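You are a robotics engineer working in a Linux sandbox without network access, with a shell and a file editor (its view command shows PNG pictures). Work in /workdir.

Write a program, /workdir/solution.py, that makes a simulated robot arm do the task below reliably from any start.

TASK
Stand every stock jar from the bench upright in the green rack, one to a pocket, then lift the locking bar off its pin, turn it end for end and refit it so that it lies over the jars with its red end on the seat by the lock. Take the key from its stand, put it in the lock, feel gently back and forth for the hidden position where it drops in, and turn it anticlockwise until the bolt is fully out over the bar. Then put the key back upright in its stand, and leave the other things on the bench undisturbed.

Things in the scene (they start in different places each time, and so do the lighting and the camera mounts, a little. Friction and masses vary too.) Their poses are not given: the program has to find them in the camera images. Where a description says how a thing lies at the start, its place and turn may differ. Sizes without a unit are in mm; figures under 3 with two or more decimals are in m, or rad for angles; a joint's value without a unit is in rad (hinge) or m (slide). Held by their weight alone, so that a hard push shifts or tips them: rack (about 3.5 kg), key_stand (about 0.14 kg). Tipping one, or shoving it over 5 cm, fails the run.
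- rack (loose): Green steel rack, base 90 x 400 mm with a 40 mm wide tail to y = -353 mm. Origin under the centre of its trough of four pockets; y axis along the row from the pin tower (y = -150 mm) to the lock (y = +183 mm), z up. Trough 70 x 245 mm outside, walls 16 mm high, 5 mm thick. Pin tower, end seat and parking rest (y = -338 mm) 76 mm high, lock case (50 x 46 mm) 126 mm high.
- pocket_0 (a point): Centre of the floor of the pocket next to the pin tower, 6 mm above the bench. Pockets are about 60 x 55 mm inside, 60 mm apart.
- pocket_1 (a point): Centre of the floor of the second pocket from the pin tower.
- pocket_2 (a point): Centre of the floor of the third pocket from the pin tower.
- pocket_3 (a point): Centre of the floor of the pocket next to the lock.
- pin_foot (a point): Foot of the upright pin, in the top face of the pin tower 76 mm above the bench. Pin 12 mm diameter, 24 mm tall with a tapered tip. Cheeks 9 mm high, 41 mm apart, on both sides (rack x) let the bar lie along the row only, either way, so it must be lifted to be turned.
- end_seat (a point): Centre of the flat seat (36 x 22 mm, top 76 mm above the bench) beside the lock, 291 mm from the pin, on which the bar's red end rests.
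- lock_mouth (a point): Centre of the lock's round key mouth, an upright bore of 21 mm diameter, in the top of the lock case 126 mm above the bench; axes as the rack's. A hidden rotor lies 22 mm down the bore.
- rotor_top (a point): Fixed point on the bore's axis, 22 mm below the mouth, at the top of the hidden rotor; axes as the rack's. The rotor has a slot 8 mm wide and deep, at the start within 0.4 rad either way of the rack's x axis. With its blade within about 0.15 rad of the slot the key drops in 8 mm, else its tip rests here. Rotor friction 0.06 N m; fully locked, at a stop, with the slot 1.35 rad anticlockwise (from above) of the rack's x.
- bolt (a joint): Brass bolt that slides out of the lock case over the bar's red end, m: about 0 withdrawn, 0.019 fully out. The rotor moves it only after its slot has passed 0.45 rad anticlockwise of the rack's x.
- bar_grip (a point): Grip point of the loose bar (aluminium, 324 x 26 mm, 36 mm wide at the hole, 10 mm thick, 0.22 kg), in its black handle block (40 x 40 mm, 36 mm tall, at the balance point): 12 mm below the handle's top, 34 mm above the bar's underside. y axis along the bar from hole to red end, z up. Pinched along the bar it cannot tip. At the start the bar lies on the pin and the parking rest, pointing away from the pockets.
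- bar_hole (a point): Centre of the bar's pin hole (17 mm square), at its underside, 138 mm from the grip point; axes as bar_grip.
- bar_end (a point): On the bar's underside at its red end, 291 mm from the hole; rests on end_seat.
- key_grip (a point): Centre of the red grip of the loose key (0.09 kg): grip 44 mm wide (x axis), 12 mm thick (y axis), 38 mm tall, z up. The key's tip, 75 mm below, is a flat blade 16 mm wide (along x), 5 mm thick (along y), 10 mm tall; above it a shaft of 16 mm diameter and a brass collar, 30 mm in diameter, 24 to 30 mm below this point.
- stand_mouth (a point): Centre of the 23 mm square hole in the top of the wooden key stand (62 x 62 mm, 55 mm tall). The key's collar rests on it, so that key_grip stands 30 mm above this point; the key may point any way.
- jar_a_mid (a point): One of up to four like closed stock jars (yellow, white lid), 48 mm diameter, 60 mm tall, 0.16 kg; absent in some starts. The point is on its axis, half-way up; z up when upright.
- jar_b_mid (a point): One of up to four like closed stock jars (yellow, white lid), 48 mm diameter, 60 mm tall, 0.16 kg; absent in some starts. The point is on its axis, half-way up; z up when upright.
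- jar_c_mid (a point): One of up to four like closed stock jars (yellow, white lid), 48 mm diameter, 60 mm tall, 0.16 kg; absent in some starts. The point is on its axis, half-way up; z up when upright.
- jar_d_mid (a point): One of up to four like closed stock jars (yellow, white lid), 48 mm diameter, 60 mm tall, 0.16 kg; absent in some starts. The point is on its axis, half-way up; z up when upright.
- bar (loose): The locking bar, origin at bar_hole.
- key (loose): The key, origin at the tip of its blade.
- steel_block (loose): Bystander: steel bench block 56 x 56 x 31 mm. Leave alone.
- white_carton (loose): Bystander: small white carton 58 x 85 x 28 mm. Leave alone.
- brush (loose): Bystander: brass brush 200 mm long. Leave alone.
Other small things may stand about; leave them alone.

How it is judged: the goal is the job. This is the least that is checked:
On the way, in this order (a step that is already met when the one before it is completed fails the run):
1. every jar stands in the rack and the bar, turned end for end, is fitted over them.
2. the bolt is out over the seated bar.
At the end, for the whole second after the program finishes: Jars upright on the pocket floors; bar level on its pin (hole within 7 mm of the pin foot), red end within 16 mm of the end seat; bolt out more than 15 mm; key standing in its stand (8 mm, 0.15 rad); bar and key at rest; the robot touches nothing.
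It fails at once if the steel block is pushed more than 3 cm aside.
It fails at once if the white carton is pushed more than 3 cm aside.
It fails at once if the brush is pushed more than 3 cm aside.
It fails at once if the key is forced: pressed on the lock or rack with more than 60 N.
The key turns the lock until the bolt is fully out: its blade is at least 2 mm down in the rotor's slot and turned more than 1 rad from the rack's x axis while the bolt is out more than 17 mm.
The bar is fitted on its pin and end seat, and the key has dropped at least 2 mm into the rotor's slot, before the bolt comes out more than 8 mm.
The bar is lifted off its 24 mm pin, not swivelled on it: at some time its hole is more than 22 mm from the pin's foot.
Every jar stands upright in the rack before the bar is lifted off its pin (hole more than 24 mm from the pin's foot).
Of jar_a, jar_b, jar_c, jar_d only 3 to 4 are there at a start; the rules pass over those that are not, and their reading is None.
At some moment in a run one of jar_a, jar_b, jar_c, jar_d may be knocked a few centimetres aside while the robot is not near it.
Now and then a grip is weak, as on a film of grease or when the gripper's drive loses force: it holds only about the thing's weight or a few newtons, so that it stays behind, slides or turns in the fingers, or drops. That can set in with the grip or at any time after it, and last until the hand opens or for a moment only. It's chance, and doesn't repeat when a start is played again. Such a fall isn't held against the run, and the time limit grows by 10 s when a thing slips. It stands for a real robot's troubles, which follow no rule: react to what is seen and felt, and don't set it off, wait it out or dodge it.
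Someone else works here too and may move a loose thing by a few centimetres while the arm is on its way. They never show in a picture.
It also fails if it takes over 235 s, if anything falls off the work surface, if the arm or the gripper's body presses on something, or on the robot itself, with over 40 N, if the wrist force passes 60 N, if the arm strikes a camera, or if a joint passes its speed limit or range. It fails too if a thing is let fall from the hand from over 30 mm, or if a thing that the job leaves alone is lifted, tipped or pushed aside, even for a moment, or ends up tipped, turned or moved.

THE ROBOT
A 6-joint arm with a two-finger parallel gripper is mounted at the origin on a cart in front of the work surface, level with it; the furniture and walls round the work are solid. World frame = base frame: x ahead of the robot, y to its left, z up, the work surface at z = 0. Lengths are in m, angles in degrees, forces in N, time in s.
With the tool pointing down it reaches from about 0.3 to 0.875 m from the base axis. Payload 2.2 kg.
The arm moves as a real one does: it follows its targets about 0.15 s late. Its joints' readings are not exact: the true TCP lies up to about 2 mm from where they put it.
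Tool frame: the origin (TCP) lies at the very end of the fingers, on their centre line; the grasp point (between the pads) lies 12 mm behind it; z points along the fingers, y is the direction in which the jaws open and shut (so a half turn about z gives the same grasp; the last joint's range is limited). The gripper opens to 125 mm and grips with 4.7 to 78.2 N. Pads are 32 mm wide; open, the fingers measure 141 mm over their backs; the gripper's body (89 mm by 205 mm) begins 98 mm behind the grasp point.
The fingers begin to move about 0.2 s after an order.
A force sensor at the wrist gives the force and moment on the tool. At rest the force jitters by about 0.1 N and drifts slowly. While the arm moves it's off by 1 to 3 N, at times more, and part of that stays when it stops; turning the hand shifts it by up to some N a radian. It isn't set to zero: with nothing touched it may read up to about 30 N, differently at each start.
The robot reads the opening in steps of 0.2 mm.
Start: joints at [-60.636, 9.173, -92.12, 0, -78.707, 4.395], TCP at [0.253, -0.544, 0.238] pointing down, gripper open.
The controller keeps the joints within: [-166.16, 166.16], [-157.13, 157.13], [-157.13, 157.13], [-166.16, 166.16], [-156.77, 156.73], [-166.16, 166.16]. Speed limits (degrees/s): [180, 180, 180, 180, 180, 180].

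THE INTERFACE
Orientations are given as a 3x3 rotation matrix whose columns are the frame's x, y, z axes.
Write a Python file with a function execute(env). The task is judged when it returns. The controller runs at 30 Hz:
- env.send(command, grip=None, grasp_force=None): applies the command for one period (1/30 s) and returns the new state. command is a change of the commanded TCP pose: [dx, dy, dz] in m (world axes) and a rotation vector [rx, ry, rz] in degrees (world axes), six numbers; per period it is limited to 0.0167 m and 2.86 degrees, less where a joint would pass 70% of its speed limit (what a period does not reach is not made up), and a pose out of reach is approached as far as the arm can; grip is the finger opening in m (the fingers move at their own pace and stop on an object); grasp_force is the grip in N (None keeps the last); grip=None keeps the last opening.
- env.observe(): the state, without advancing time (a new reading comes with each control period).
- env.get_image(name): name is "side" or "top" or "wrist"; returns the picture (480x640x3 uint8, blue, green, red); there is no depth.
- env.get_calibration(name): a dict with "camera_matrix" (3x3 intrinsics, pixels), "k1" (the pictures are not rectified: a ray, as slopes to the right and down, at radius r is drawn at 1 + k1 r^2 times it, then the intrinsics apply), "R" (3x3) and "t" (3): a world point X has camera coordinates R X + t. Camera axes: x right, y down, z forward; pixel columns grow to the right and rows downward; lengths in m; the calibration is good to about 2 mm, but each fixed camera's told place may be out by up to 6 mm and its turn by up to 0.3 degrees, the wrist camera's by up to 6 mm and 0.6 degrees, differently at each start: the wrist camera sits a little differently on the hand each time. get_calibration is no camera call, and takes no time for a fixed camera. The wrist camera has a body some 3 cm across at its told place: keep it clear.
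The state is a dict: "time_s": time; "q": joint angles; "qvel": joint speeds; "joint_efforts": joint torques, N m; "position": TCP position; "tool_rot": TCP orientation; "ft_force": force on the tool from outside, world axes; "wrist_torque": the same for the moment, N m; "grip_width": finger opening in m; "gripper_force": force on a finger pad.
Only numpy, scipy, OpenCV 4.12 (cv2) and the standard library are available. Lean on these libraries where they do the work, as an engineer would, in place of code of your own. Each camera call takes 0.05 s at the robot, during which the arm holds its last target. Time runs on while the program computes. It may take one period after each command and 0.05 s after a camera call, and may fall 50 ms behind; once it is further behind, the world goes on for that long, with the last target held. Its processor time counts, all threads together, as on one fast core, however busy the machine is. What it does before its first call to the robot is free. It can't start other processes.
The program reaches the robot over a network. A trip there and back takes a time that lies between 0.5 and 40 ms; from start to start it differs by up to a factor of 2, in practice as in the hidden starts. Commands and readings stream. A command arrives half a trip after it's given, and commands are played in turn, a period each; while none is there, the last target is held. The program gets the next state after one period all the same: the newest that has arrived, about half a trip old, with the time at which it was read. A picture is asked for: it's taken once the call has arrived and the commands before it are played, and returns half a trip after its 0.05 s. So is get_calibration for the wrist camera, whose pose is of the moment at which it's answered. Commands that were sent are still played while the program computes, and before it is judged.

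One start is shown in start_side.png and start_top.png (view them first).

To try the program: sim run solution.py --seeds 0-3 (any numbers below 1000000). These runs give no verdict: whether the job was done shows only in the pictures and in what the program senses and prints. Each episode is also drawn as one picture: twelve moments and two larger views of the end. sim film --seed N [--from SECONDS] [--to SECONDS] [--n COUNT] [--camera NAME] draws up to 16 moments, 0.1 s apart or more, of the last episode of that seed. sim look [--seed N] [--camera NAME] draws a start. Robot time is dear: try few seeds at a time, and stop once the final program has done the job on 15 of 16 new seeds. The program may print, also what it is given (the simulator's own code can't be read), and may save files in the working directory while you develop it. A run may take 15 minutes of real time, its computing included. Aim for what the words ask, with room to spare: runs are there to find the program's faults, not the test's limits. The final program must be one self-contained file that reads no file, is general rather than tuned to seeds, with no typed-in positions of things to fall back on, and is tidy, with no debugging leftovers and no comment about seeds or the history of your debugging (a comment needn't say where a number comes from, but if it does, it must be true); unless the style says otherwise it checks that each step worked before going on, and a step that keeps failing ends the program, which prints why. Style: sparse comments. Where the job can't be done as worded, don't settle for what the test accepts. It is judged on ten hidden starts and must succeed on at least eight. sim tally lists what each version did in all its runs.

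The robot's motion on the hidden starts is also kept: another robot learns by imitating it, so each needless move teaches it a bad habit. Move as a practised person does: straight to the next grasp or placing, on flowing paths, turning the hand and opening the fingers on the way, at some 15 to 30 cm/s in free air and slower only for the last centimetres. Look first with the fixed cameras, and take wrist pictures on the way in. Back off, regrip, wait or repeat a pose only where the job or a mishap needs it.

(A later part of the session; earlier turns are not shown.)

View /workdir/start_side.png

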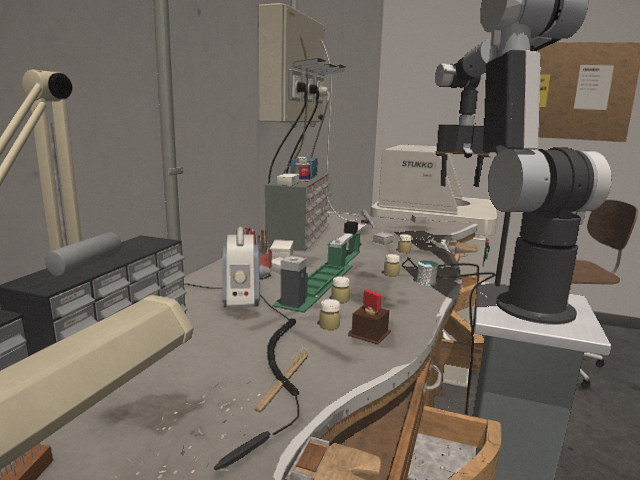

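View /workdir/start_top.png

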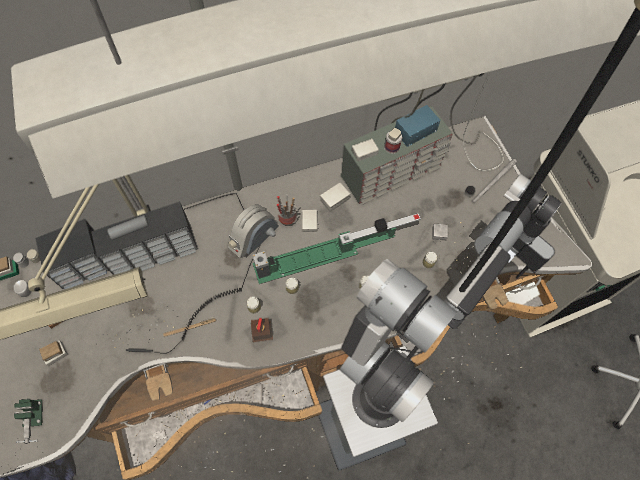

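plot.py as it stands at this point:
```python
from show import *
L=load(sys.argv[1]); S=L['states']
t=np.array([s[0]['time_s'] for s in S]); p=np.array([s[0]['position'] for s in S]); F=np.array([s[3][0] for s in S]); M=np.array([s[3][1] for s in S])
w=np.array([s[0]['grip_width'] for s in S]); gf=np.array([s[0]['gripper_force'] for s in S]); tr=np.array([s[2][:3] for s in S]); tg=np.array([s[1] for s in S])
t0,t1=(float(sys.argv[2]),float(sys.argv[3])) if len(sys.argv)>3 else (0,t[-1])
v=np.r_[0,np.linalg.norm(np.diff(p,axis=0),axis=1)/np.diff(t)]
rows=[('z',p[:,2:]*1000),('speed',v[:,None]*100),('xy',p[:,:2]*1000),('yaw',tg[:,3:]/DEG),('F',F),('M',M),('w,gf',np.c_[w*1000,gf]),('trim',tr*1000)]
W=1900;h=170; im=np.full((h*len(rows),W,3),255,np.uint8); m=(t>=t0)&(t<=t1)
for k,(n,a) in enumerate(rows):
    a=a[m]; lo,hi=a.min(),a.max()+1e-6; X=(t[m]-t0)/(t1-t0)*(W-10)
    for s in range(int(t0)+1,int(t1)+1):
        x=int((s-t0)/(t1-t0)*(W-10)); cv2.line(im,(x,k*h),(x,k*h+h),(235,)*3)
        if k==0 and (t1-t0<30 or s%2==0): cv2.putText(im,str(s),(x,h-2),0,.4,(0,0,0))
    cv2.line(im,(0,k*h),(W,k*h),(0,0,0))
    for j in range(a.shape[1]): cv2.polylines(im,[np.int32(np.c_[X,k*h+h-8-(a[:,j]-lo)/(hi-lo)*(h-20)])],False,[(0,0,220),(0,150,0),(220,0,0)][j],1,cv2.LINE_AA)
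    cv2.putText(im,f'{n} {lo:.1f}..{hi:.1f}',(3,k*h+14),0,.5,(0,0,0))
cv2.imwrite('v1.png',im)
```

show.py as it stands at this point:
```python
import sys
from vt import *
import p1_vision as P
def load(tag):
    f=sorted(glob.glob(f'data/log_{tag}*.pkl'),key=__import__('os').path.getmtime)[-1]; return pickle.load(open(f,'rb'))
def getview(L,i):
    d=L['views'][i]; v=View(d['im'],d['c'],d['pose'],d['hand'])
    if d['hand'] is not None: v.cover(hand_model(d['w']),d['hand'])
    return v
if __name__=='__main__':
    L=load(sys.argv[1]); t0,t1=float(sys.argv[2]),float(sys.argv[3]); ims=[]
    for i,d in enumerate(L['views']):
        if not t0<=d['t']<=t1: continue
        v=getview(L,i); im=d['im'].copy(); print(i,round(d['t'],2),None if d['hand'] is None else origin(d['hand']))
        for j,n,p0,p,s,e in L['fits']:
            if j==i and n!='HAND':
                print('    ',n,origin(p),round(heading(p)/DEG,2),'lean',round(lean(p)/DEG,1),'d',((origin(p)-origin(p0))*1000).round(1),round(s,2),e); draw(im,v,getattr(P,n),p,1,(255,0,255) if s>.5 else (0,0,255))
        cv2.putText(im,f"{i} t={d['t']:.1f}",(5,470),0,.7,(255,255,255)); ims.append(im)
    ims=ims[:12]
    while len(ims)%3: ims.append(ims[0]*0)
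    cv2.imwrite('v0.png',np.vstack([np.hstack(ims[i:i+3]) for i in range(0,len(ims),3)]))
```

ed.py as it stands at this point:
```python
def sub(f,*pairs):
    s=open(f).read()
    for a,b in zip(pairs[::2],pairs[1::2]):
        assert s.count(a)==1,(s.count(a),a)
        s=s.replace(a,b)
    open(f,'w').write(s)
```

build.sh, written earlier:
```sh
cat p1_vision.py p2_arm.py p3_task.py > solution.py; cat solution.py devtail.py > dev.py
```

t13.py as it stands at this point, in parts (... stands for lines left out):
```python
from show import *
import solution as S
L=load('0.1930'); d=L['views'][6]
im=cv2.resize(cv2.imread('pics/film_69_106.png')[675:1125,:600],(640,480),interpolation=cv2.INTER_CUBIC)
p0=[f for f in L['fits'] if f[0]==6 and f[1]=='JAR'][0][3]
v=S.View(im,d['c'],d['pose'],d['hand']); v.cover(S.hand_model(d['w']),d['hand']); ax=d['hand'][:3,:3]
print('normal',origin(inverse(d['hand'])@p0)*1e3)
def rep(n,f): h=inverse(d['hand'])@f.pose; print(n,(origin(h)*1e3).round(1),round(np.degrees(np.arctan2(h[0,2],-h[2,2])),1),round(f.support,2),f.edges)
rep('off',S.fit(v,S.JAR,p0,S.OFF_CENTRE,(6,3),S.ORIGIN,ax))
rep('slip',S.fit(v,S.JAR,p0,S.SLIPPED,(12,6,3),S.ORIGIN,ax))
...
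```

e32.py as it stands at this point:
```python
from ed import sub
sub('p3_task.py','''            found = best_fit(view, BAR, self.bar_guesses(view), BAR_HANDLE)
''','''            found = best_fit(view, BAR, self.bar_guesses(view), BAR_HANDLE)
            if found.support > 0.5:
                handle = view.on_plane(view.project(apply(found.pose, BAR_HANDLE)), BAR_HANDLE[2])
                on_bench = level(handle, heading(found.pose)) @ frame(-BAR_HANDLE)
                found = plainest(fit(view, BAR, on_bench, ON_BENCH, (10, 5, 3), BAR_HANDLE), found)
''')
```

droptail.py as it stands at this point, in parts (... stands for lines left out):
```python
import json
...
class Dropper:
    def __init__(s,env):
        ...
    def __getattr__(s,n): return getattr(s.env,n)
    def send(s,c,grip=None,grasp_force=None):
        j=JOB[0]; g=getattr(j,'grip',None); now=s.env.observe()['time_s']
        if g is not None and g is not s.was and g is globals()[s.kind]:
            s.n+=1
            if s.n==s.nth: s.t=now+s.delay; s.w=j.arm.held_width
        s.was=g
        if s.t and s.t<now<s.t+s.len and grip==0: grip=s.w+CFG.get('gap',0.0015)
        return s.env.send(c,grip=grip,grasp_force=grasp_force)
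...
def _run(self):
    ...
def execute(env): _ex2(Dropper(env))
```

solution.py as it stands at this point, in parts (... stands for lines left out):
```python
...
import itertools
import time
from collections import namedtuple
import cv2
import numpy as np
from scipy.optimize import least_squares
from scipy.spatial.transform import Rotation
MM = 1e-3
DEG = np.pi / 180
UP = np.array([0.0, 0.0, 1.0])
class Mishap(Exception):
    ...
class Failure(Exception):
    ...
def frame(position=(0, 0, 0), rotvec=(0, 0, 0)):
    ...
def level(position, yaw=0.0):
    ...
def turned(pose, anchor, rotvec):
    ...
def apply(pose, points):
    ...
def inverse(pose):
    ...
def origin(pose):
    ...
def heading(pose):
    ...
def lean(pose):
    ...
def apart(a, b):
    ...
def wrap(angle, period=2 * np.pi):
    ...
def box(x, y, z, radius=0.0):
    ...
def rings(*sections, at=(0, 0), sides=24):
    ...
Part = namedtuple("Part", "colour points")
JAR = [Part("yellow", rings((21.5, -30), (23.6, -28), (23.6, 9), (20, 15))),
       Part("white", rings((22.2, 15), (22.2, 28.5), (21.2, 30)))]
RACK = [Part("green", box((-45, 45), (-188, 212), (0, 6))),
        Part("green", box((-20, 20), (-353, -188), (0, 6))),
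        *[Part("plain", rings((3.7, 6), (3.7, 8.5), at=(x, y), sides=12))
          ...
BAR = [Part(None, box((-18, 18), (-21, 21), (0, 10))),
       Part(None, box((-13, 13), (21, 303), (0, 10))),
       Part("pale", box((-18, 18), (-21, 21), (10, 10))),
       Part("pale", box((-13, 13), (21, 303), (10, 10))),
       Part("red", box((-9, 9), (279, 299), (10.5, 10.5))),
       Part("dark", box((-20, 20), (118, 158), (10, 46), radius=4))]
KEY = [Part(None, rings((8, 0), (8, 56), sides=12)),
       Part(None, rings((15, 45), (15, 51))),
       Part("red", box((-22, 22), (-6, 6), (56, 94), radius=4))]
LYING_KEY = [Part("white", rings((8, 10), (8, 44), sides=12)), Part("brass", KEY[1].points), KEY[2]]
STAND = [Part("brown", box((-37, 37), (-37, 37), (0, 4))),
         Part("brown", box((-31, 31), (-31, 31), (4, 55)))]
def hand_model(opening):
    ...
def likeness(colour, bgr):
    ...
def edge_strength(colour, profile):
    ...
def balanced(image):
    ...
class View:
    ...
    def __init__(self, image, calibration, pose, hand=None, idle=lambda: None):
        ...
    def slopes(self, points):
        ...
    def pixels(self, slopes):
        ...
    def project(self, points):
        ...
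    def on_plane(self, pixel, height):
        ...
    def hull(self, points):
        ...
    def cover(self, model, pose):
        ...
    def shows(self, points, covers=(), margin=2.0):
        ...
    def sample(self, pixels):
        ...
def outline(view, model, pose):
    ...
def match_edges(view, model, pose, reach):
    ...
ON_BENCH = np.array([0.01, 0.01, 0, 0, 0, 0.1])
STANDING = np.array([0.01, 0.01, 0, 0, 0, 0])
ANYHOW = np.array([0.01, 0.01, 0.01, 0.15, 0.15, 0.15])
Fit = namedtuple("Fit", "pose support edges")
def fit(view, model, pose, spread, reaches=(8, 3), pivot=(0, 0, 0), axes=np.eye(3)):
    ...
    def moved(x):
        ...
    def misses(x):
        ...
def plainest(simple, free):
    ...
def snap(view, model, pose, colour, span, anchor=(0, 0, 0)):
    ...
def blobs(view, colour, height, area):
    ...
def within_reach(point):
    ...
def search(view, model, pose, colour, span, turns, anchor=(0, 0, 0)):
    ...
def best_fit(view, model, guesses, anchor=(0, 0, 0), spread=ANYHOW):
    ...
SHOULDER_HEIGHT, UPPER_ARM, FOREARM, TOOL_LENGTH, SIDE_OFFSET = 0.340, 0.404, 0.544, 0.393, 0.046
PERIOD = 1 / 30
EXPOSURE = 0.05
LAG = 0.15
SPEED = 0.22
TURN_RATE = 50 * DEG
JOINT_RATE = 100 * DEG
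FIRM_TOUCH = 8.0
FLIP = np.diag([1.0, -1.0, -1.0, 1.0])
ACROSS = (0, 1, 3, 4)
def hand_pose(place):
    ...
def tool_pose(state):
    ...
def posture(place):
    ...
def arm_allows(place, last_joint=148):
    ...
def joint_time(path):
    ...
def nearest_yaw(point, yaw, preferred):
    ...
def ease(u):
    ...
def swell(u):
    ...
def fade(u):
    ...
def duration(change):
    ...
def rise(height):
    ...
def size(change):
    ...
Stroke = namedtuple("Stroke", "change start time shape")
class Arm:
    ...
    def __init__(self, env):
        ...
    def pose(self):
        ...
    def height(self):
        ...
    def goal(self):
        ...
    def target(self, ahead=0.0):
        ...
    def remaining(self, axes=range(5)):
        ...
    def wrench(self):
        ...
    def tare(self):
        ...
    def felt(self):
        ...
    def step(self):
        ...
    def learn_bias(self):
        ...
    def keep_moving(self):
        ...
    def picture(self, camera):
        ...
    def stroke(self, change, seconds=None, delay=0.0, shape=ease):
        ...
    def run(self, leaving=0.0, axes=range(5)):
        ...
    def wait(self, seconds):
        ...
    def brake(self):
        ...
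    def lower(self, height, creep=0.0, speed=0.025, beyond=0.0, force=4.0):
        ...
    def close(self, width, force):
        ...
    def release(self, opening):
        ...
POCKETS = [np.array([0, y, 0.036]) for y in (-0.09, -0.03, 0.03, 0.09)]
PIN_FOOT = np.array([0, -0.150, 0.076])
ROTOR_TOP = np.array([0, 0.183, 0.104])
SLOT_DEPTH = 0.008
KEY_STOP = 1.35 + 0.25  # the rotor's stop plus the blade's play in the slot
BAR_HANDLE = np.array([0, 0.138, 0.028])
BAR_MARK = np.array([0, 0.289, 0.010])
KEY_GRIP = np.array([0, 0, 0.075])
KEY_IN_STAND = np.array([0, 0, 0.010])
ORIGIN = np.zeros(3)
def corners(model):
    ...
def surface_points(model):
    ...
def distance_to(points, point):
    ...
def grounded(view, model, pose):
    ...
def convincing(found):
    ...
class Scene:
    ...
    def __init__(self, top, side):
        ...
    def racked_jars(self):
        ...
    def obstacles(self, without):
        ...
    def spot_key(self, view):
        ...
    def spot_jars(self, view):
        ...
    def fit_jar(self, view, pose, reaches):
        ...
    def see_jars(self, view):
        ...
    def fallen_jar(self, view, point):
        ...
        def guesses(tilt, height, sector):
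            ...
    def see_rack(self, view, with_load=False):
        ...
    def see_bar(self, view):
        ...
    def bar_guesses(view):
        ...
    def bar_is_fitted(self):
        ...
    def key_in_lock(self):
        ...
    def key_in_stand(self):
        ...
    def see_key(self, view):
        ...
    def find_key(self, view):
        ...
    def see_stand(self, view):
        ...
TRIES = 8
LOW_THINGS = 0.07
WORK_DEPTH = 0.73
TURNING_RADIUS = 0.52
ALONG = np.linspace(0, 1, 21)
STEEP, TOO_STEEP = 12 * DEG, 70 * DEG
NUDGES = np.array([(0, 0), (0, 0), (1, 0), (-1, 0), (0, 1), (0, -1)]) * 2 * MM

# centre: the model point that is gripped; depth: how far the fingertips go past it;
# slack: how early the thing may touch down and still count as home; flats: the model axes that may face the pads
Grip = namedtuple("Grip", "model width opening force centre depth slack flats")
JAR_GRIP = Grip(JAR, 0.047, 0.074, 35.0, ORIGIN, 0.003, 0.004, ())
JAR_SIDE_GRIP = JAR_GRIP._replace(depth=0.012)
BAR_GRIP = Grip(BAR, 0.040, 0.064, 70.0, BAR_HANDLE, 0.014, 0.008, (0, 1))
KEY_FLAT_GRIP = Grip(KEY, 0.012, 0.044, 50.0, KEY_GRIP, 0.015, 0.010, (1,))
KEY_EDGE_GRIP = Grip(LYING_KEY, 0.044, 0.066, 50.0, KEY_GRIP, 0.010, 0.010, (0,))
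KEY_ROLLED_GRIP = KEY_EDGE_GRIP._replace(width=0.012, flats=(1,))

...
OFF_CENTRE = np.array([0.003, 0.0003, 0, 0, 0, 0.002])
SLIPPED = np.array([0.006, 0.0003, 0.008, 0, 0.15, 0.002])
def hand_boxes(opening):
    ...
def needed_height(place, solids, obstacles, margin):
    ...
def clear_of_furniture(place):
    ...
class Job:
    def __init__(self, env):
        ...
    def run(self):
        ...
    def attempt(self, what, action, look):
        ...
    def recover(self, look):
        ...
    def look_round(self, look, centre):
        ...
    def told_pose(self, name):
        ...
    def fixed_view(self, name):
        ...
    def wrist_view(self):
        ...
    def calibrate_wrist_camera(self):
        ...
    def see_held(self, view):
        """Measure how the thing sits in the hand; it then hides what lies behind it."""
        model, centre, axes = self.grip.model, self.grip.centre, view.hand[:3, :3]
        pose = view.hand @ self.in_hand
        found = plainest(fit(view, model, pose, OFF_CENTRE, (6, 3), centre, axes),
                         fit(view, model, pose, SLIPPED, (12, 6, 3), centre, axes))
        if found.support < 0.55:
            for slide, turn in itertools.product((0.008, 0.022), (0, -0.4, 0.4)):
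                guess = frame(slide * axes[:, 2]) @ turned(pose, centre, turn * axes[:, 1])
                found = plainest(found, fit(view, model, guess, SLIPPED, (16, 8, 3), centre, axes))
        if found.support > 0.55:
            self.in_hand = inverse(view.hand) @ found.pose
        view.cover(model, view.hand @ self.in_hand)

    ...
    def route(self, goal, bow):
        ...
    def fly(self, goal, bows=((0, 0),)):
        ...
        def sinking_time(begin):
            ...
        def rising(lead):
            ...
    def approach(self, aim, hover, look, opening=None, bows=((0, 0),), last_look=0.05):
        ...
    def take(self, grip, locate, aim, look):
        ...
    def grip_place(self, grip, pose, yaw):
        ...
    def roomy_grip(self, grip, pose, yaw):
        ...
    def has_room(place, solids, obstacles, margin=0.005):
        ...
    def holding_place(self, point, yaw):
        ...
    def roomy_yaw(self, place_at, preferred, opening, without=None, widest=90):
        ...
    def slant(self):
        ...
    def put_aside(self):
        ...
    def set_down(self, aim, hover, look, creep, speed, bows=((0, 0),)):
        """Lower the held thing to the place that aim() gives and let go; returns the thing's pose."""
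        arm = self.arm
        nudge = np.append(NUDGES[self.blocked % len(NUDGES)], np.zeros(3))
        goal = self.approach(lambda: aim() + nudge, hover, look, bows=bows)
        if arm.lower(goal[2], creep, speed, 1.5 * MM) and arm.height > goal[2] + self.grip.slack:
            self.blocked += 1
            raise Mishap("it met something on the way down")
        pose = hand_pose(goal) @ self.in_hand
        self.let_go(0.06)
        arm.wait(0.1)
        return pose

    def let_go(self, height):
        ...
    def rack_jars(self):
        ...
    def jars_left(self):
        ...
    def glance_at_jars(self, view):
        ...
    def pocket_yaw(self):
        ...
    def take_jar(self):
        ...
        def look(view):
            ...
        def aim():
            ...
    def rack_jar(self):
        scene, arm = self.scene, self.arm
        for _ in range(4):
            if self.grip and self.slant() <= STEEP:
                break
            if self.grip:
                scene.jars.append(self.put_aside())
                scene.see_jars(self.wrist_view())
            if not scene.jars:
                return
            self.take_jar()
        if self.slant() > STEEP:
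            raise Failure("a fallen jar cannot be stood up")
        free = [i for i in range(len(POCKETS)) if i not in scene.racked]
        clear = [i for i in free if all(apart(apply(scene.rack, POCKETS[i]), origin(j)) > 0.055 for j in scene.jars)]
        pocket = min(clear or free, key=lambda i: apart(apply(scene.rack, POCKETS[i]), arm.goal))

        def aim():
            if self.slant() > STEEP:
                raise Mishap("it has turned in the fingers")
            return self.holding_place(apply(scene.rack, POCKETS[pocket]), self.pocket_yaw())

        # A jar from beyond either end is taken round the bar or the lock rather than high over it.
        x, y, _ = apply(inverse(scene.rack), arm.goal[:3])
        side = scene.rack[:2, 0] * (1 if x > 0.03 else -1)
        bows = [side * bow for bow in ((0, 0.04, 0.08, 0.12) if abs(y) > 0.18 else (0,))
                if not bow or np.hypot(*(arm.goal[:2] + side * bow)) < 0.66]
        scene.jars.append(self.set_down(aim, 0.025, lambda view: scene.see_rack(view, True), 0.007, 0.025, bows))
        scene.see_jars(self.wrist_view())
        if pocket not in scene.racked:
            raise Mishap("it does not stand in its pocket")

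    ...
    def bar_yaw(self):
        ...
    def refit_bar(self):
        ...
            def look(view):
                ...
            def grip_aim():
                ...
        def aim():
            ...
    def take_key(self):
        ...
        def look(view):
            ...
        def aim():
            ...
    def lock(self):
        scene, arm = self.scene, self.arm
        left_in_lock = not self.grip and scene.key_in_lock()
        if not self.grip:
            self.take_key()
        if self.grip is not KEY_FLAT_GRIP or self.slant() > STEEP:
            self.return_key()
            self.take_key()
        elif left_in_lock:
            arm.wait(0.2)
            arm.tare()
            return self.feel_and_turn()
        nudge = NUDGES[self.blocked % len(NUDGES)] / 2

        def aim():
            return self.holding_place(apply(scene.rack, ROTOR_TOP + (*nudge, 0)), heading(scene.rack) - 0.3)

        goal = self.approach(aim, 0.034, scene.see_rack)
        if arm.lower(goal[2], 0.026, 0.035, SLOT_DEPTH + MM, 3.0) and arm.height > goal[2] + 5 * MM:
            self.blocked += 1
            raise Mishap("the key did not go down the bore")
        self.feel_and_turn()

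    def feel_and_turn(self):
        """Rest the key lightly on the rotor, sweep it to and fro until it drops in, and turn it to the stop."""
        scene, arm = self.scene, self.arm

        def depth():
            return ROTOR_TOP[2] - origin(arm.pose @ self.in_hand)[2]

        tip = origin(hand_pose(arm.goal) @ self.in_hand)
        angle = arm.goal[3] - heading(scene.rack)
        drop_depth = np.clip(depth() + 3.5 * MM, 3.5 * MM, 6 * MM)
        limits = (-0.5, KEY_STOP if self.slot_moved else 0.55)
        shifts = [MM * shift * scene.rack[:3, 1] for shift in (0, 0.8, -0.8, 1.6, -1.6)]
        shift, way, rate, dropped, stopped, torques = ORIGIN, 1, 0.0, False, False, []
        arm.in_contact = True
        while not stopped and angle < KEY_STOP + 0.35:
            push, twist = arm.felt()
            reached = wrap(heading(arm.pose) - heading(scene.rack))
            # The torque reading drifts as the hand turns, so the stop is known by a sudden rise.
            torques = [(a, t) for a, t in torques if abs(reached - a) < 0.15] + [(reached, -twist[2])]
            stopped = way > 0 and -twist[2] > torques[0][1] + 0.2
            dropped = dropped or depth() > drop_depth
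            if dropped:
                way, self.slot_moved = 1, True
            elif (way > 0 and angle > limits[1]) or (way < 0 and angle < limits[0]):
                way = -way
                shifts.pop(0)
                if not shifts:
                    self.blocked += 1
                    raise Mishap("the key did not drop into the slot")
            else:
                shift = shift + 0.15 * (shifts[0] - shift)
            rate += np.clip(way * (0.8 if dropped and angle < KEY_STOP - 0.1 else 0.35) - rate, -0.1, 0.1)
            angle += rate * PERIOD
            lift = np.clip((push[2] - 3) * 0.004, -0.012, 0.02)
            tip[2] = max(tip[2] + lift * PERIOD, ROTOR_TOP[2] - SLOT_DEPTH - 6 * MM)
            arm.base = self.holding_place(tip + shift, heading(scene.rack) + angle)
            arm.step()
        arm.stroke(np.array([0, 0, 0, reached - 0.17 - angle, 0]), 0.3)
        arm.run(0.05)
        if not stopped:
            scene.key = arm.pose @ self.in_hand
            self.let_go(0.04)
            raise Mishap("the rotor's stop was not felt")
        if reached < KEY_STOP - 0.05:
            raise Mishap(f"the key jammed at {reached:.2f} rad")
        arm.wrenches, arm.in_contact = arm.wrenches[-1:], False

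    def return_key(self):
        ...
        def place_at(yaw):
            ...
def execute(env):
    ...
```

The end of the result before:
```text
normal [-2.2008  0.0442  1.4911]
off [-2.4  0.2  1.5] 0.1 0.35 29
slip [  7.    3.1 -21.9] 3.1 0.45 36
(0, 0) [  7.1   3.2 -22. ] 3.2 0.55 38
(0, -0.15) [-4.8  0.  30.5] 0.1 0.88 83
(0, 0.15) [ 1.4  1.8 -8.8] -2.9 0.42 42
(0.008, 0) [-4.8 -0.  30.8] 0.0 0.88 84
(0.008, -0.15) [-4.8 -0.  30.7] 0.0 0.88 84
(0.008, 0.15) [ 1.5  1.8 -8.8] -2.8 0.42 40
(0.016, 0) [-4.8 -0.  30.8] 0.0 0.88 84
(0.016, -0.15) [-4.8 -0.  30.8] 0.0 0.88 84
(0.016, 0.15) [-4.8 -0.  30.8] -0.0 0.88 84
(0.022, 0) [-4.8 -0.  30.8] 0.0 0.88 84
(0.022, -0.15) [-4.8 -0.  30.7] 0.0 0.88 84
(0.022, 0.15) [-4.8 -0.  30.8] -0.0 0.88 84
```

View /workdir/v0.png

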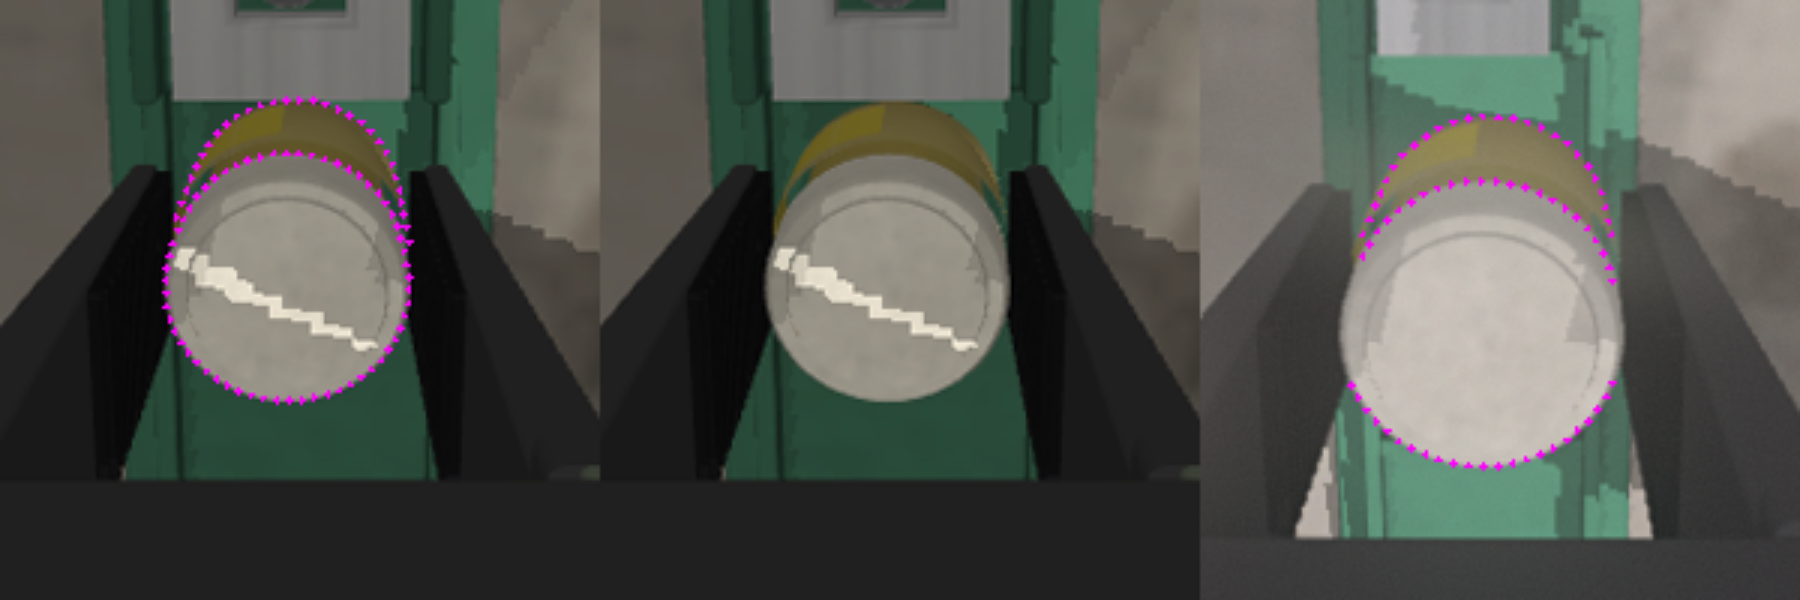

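```bash
cd /workdir && cat > t14.py <<'E'
exec(open('t13.py').read().split("v=S.View")[0])
raw=cv2.imread('pics/film_69_106.png')[675:1125,:600]
K=np.array(d['c']['camera_matrix']); print(K,d['c']['k1'])
res=[]
for sc in np.arange(.78,1.0,.01):
    c=dict(d['c']); c['camera_matrix']=np.array([[K[0,0]*sc,0,299.5],[0,K[0,0]*sc,224.5],[0,0,1]]); c['k1']=0
    v=S.View(raw,c,d['pose'],d['hand'])
    f=S.fit(v,S.hand_model(d['w']),d['hand'],np.array([1e-4,1e-4,1e-5,.01,.01,.002]),(20,10,4,2),pivot=origin(inverse(d['hand'])@d['pose']))
    res.append((f.edges,sc,c,f))
print([(e,round(s,2)) for e,s,_,_ in res])
e,sc,c,f=max(res,key=lambda r:r[0]); hand=f.pose
v=S.View(raw,c,d['pose'],hand); v.cover(S.hand_model(d['w']),hand); ax=hand[:3,:3]; p=hand@inverse(d['hand'])@p0
def rep(n,f): h=inverse(hand)@f.pose; print(n,(origin(h)*1e3).round(1),round(np.degrees(np.arctan2(h[0,2],-h[2,2])),1),round(f.support,2),f.edges)
print('normal',origin(inverse(hand)@p)*1e3)
rep('off',S.fit(v,S.JAR,p,S.OFF_CENTRE,(6,3),S.ORIGIN,ax)); rep('slip',S.fit(v,S.JAR,p,S.SLIPPED,(12,6,3),S.ORIGIN,ax))
E
python3 t14.py; sim film --seed 106 --from 2.5 --to 10 --n 16 --camera wrist
```

```text
[[400.1172   0.     319.8722]
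 [  0.     400.1172 243.7879]
 [  0.       0.       1.    ]] -0.07892500446543989
[(np.int64(81), np.float64(0.78)), (np.int64(90), np.float64(0.79)), (np.int64(96), np.float64(0.8)), (np.int64(100), np.float64(0.81)), (np.int64(107), np.float64(0.82)), (np.int64(106), np.float64(0.83)), (np.int64(95), np.float64(0.84)), (np.int64(83), np.float64(0.85)), (np.int64(78), np.float64(0.86)), (np.int64(62), np.float64(0.87)), (np.int64(61), np.float64(0.88)), (np.int64(54), np.float64(0.89)), (np.int64(50), np.float64(0.9)), (np.int64(46), np.float64(0.91)), (np.int64(46), np.float64(0.92)), (np.int64(41), np.float64(0.93)), (np.int64(41), np.float64(0.94)), (np.int64(39), np.float64(0.95)), (np.int64(39), np.float64(0.96)), (np.int64(35), np.float64(0.97)), (np.int64(37), np.float64(0.98)), (np.int64(32), np.float64(0.99))]
normal [-2.2008  0.0442  1.4911]
off [-0.2  0.   1.5] 0.1 0.94 69
slip [-1.2 -0.   3.9] 0.4 0.9 68
picture: /workdir/pics/part_6_106.png
```

```bash
cd /workdir && python3 - <<'E'
import cv2,numpy as np
a,b=[cv2.imread(f'pics/part_{i}_106.png') for i in (5,6)]
def t(im,k): r,c=divmod(k,4); return cv2.resize(im[r*225+40:r*225+180,c*300+90:c*300+200],None,fx=3,fy=3,interpolation=cv2.INTER_CUBIC)
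cv2.imwrite('v0.png',np.vstack([np.hstack([t(im,k) for k in (1,3,4,5,6,7)]) for im in (a,b)]))
E
python3 plot.py 0.1930 3 8
```

View /workdir/v0.png

View /workdir/v1.png

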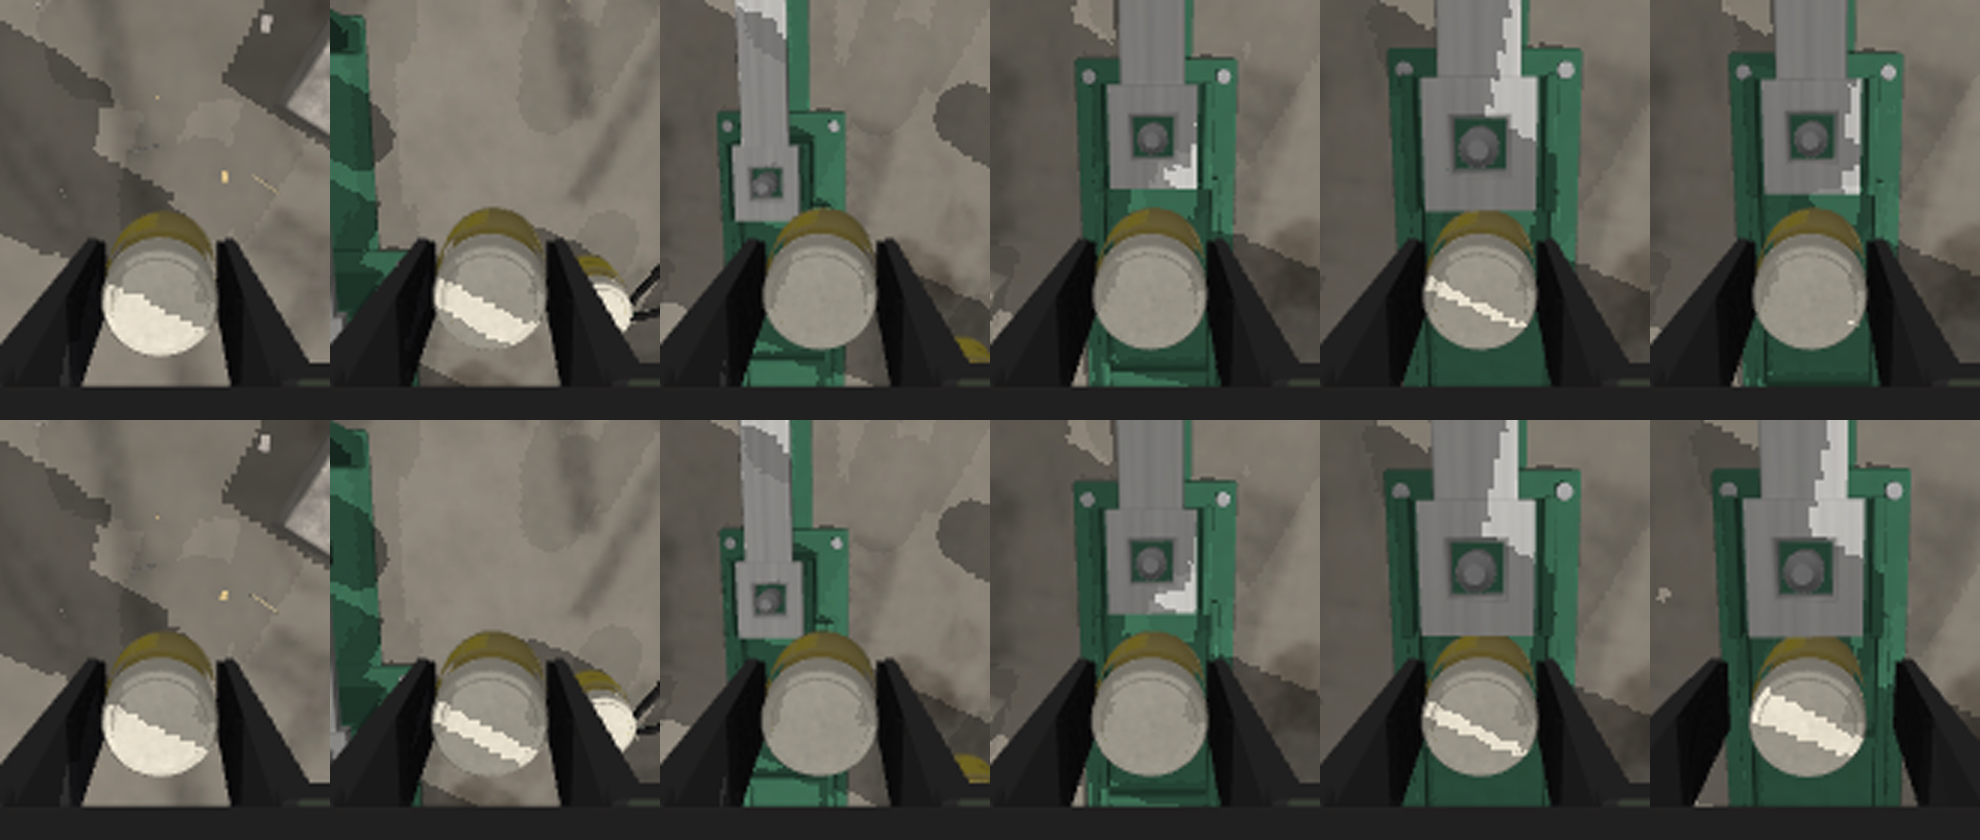

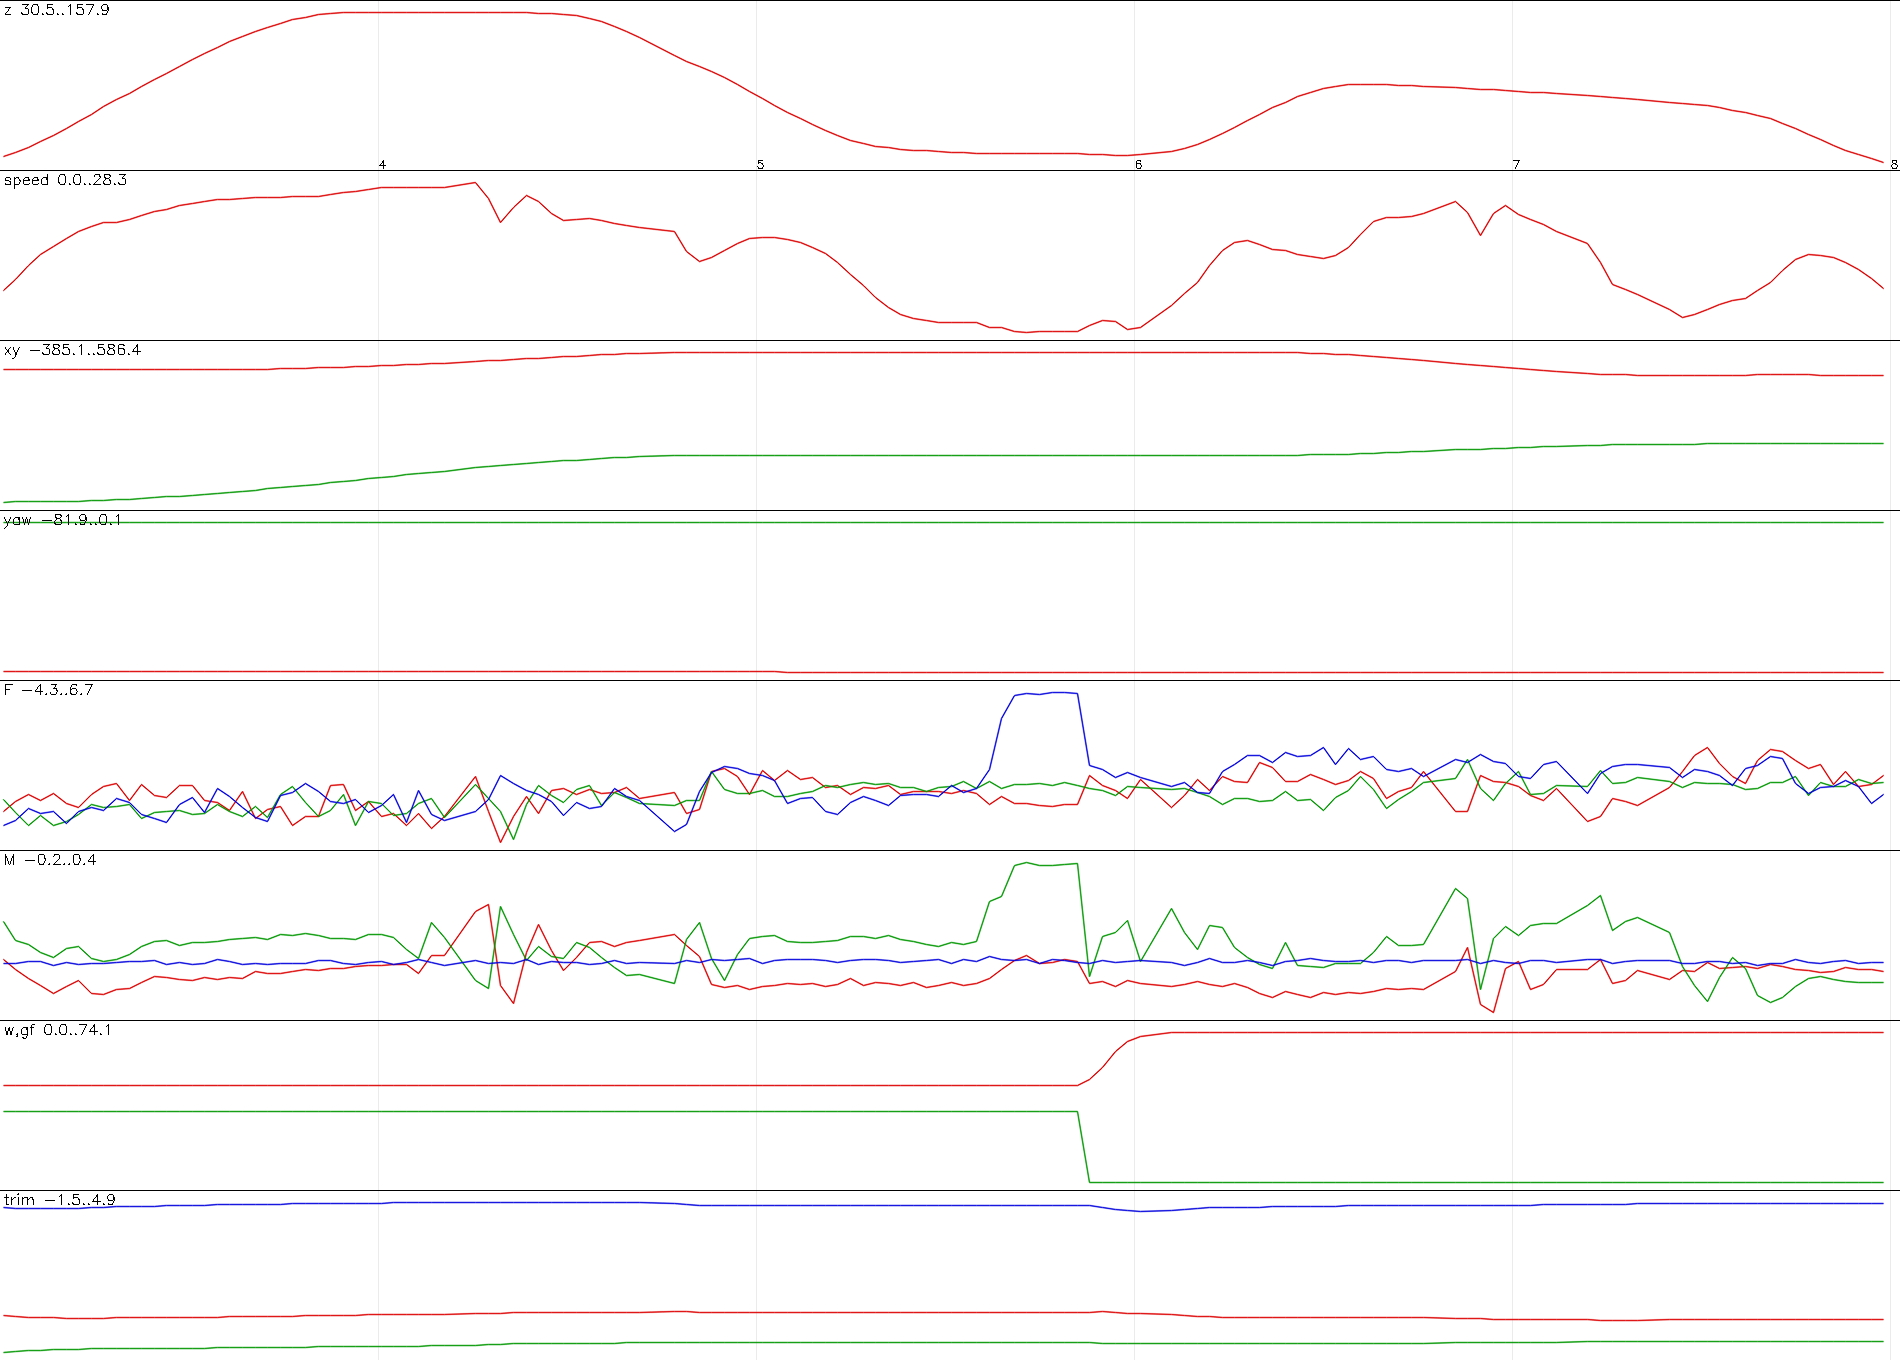

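```bash
cd /workdir && cat > t15.py <<'E'
from show import *
import collections
R=collections.defaultdict(list)
for f in sorted(glob.glob('data/log_*.pkl')):
    L=pickle.load(open(f,'rb')); F=L['fits']
    for a,b in zip(F,F[1:]):
        d=L['views'][a[0]]
        if a[0]==b[0] and a[1]==b[1] and np.allclose(a[2],b[2]) and d['hand'] is not None and abs(d['w']-{'JAR':.047,'BAR':.04,'KEY':.012}.get(a[1],9))<.003 and a[4]>.55 and b[4]>.55:
            c={'JAR':(0,0,0),'BAR':(0,.138,.028),'KEY':(0,0,.075)}[a[1]]
            dz=(apply(b[3],c)-apply(a[2],c))@d['hand'][:3,2]
            R[a[1]].append((dz*1e3,np.degrees(np.arccos(min(1,a[2][:3,2]@b[3][:3,2]))),b[5]-a[5],b[5]))
for k,r in R.items():
    r=np.array(r); print(k,len(r)); print(np.percentile(r,[0,2,10,50,90,98,100],axis=0).round(1).T)
    print(r[np.abs(r[:,0])>2].round(1).tolist())
E
python3 t15.py
```

```text
JAR 175
[[-16.7  -3.4  -1.8  -0.5   0.2   1.2   3. ]
 [  0.    0.    0.2   0.4   0.9   1.2   5. ]
 [-19.   -6.   -2.    0.    3.    6.   20. ]
 [ 40.   51.5  57.   64.   67.   69.   77. ]]
[[-6.1, 0.6, -6.0, 52.0], [-16.7, 1.5, -19.0, 40.0], [-4.2, 0.6, -6.0, 49.0], [3.0, 0.4, 20.0, 67.0], [-2.5, 0.8, 4.0, 59.0], [-2.1, 0.9, 3.0, 64.0], [-2.1, 0.9, 4.0, 63.0], [-2.3, 1.0, 2.0, 63.0], [-2.2, 1.0, 2.0, 54.0], [-2.1, 0.4, -2.0, 58.0], [-2.3, 0.4, 3.0, 58.0], [-6.5, 1.8, -12.0, 41.0]]
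BAR 37
[[ -2.   -1.8  -1.2  -0.3   1.7   2.3   2.4]
 [  0.    0.    0.    0.3   1.1   1.6   1.9]
 [ -5.   -3.6  -2.    1.   13.2  17.8  20. ]
 [ 71.   76.   90.8 107.  124.6 223.8 231. ]]
[[2.3, 0.1, 15.0, 116.0], [2.3, 0.0, 17.0, 106.0], [-2.0, 1.2, 1.0, 123.0], [2.4, 0.2, 20.0, 105.0]]
KEY 72
[[-2.7 -1.3 -0.1  0.6  1.7  2.4  2.8]
 [ 0.   0.1  0.2  0.7  1.6  2.1  3.2]
 [-1.  -1.   0.   0.   1.   2.6  5. ]
 [15.  15.  15.  16.  17.  18.  19. ]]
[[-2.7, 1.4, -1.0, 17.0], [2.8, 1.6, 0.0, 18.0], [2.5, 1.6, 1.0, 18.0], [2.2, 1.2, 0.0, 17.0], [2.2, 3.2, 5.0, 17.0]]
```

```bash
cd /workdir && python3 - <<'E'
from ed import sub
sub('p3_task.py','''        found = plainest(fit(view, model, pose, OFF_CENTRE, (6, 3), centre, axes),
                         fit(view, model, pose, SLIPPED, (12, 6, 3), centre, axes))
''','''        kept = fit(view, model, pose, OFF_CENTRE, (6, 3), centre, axes)
        free = fit(view, model, pose, SLIPPED, (12, 6, 3), centre, axes)
        sunk = (apply(free.pose, centre) - apply(pose, centre)) @ axes[:, 2] > 3 * MM
        found = free if sunk and free.edges >= kept.edges - 2 else plainest(kept, free)
''','0.003, 0.004, ())','0.003, 0.007, ())',
'''        if arm.lower(goal[2], creep, speed, 1.5 * MM) and arm.height > goal[2] + self.grip.slack:
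''','''        # What touches down early wherever it is tried has slid in the fingers; the look after letting go will tell.
        slack = self.grip.slack + (0.012 if self.blocked >= 4 else 0)
        if arm.lower(goal[2], creep, speed, 1.5 * MM) and arm.height > goal[2] + slack:
''',
'3.0) and arm.height > goal[2] + 5 * MM:','3.0) and arm.height > goal[2] + self.grip.slack:',
'drop_depth = np.clip(depth() + 3.5 * MM, 3.5 * MM, 6 * MM)','drop_depth = min(depth() + 3.5 * MM, 6 * MM)',
'''        x, y, _ = apply(inverse(scene.rack), arm.goal[:3])''','''        x, y, _ = apply(inverse(scene.rack), arm.goal[:3])''',
'scene.see_rack(view, True), 0.007, 0.025, bows)','scene.see_rack(view, True), 0.009, 0.03, bows)')
E
sh build.sh; awk 'length>120{print FILENAME": "FNR}' solution.py
cp droptail.py droptail_full.py
python3 - <<'E'
s=open('/workdir/droptail.py').read()
s=s.replace("s.t=now+s.delay;","s.t=now+s.delay;").replace("        if s.t and s.t<now<s.t+s.len and grip==0: grip=","        if CFG.get('soft'):\n            if s.t and s.t<now<s.t+s.len and grip==0: grip=s.w+CFG['soft']; grasp_force=4.7\n        elif s.t and s.t<now<s.t+s.len and grip==0: grip=")
open('/workdir/droptail.py','w').write(s)
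E
sh build.sh; echo '{"kind":"JAR_GRIP","nth":[1],"delay":[0.5,0.9],"steps":"j","salt":2,"cap":11,"soft":0.0003,"len":0.1}' > drop.json && sim run drop.py --seeds 106,34 2>&1 | grep -v '^      \|^        ' | tail -20
```

```text
seed 106: ran (12.32 s, 0.26 s of it while the program computed)
  peaks (forces smoothed over 0.04 s; joint_speed as a share of its limit): {'wrist_N': 8.13, 'joint_speed': 0.24}
  printed:
    drop JAR_GRIP 1 0.51
    Traceback (most recent call last):
    KeyboardInterrupt
    
    log 0.1930_0.5831
seed 34: ran (12.32 s, 0.31 s of it while the program computed)
  peaks (forces smoothed over 0.04 s; joint_speed as a share of its limit): {'wrist_N': 4.52, 'joint_speed': 0.35}
  printed:
    drop JAR_GRIP 1 0.76
    Traceback (most recent call last):
    KeyboardInterrupt
    
    log 0.2328_0.5844
seed 34 drawn, picture: /workdir/pics/film_72_34.png
seed 106 drawn, picture: /workdir/pics/film_72_106.png
2 run
```

```bash
cd /workdir && echo '{"kind":"JAR_GRIP","nth":[1],"delay":[0.5,0.9],"steps":"j","salt":2,"cap":9,"soft":0.002,"len":0.075}' > drop.json && sim run drop.py --seeds 106,34 2>&1 | grep -v '^      \|^        ' | tail -20; for t in 0.1930 0.2328; do python3 show.py $t 3 8 | cut -c1-130 | grep -v '0.0 0$'; done
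```

```text
  peaks (forces smoothed over 0.04 s; joint_speed as a share of its limit): {'wrist_N': 3.22, 'joint_speed': 0.51}
  printed:
    drop JAR_GRIP 1 0.51
    [3.7] racking a jar: it slipped from the fingers
    Traceback (most recent call last):
    KeyboardInterrupt
    
    log 0.1930_0.5831
seed 34: ran (10.32 s, 0.52 s of it while the program computed)
  peaks (forces smoothed over 0.04 s; joint_speed as a share of its limit): {'wrist_N': 5.38, 'joint_speed': 0.35}
  printed:
    drop JAR_GRIP 1 0.76
    [5.1] racking a jar: it slipped from the fingers
    Traceback (most recent call last):
    KeyboardInterrupt
    
    log 0.2328_0.5844
seed 34 drawn, picture: /workdir/pics/film_74_34.png
seed 106 drawn, picture: /workdir/pics/film_74_106.png
2 run
5 4.52 [ 0.4776 -0.2682  0.1769]
     JAR [ 0.4209 -0.1781  0.03  ] 0.0 lean 0.0 d [-3.   9.6  0. ] 0.77 58
     JAR [ 0.4693 -0.3291  0.03  ] 0.0 lean 0.0 d [-3.7 -9.5  0. ] 0.5 33
     JAR [ 0.4657 -0.3409  0.03  ] 0.0 lean 0.0 d [-0.9  0.   0. ] 0.2 15
     JAR [ 0.4319 -0.3246  0.024 ] -6.97 lean 90.0 d [-0.8  1.8  0. ] 0.6 60
     JAR [ 0.4427 -0.3191  0.024 ] 76.42 lean 90.0 d [-0.4 -2.   0. ] 0.56 56
     JAR [ 0.435  -0.3076  0.024 ] 165.73 lean 90.0 d [-2.6  0.2  0. ] 0.3 43
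     JAR [ 0.4341 -0.3049  0.024 ] 174.67 lean 90.0 d [0.8 1.6 0. ] 0.37 42
     JAR [ 0.4251 -0.3148  0.024 ] -97.84 lean 90.0 d [2.2 1.2 0. ] 0.68 81
     JAR [ 0.4314 -0.3248  0.024 ] -9.23 lean 90.0 d [3.  0.3 0. ] 0.55 58
     JAR [ 0.4449 -0.3202  0.0309] 75.19 lean 85.1 d [ -2.1  -3.7 -11.1] 0.5 55
     JAR [ 0.4388 -0.3096  0.056 ] 173.94 lean 89.5 d [ 3.2 -1.5 14. ] 0.31 43
     JAR [ 0.4256 -0.3153  0.0337] -97.77 lean 81.5 d [ 0.4  2.3 -8.3] 0.88 92
     JAR [ 0.4543 -0.3233  0.0711] 80.73 lean 60.8 d [ 5.4 -7.1 29.1] 0.49 56
     JAR [ 0.4357 -0.3081  0.0326] 172.72 lean 83.9 d [ 1.  -5.8 -9.4] 0.59 61
     JAR [ 0.423  -0.315   0.0269] -93.94 lean 72.5 d [  2.1   1.2 -15.1] 0.78 83
     JAR [ 0.4275 -0.3397  0.0566] -26.81 lean 48.8 d [10.5 10.5 14.6] 0.25 25
     JAR [ 0.4241 -0.3106  0.0152] -145.87 lean 26.9 d [ -3.6  -1.3 -26.8] 0.31 32
     JAR [ 0.4241 -0.3154  0.0185] -117.95 lean 27.9 d [ -0.1  -3.6 -23.5] 0.44 53
6 7.48 [ 0.4372 -0.3092  0.0968]
     JAR [ 0.4239 -0.3147  0.024 ] -97.32 lean 90.0 d [-1.1  0.1  0. ] 0.82 92
7 7.83 [ 0.432  -0.3138  0.0822]
     JAR [ 0.4239 -0.3145  0.024 ] -97.18 lean 90.0 d [-0.   0.2  0. ] 0.79 89
     JAR [ 0.4444 -0.1671  0.03  ] 0.0 lean 0.0 d [2.2 4.  0. ] 0.11 6
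4 3.09 [ 0.54   -0.2868  0.1009]
     JAR [ 0.5401 -0.2843  0.03  ] 0.0 lean 0.0 d [ 0.1 -0.6  0. ] 0.79 77
5 5.97 [ 0.5304 -0.0658  0.1722]
     JAR [ 0.4393 -0.0647  0.03  ] 0.0 lean 0.0 d [3.  8.3 0. ] 0.91 57
     JAR [0.4841 0.0527 0.03  ] 0.0 lean 0.0 d [2.6 9.2 0. ] 0.96 68
     JAR [ 0.524  -0.1341  0.03  ] 0.0 lean 0.0 d [-0.  -4.5  0. ] 0.07 13
     JAR [ 0.4443 -0.1467  0.024 ] 27.04 lean 90.0 d [-1.4  1.   0. ] 0.23 39
     JAR [ 0.4487 -0.1335  0.024 ] 112.98 lean 90.0 d [-1.2  4.5  0. ] 0.31 44
     JAR [ 0.4485 -0.1328  0.024 ] 117.94 lean 90.0 d [-0.9 -0.9  0. ] 0.42 50
     JAR [ 0.434  -0.1266  0.024 ] -153.59 lean 90.0 d [0.4 3.  0. ] 0.38 42
     JAR [ 0.4327 -0.1405  0.024 ] -66.05 lean 90.0 d [ 4.1 -2.7  0. ] 0.65 74
     JAR [ 0.4326 -0.1403  0.024 ] -65.38 lean 90.0 d [1.6 2.7 0. ] 0.66 73
     JAR [ 0.4481 -0.1451  0.038 ] 26.42 lean 95.7 d [-2.1  2.9 -4. ] 0.45 53
     JAR [ 0.4557 -0.1328  0.0484] 110.64 lean 100.0 d [ 0.1 -1.1  6.4] 0.57 61
     JAR [ 0.4378 -0.1413  0.046 ] -47.49 lean 71.4 d [2.4 2.1 4. ] 0.71 82
     JAR [ 0.4482 -0.1451  0.0382] 25.15 lean 95.7 d [-0.9  5.4 -3.8] 0.51 53
     JAR [ 0.4411 -0.1277  0.0449] -155.8 lean 71.1 d [ 4.7 -1.2  2.9] 0.58 67
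     JAR [ 0.4382 -0.1413  0.0468] -58.8 lean 71.7 d [4.6 2.8 4.8] 0.67 82
     JAR [ 0.4515 -0.1399  0.0812] -10.06 lean 6.9 d [10.8  5.7 39.2] 0.43 49
     JAR [ 0.4422 -0.1309  0.0436] -117.84 lean 21.8 d [ 6.  -0.2  1.6] 0.38 37
     JAR [ 0.4378 -0.1404  0.0388] -85.73 lean 17.3 d [ 5.5 -4.  -3.2] 0.55 57
6 6.54 [ 0.528  -0.0656  0.1824]
     JAR [ 0.4395 -0.0646  0.03  ] 0.0 lean 0.0 d [0.2 0.1 0. ] 0.92 61
     JAR [0.4841 0.0525 0.03  ] 0.0 lean 0.0 d [ 0.  -0.2  0. ] 0.85 70
     JAR [ 0.4261 -0.1259  0.024 ] -66.84 lean 90.0 d [-6.6 14.6  0. ] 0.19 29
     JAR [ 0.4525 -0.1397  0.03  ] 0.0 lean 0.0 d [-13.5  -1.    0. ] 0.1 11
7 6.92 [ 0.4695 -0.0638  0.1486]
     JAR [ 0.4394 -0.0652  0.03  ] 0.0 lean 0.0 d [-0.1 -0.7  0. ] 0.9 77
     JAR [0.484  0.0525 0.03  ] 0.0 lean 0.0 d [-0.1 -0.   0. ] 0.89 64
     JAR [ 0.4378 -0.131   0.03  ] 0.0 lean 0.0 d [-11.    2.6   0. ] 0.13 23
```

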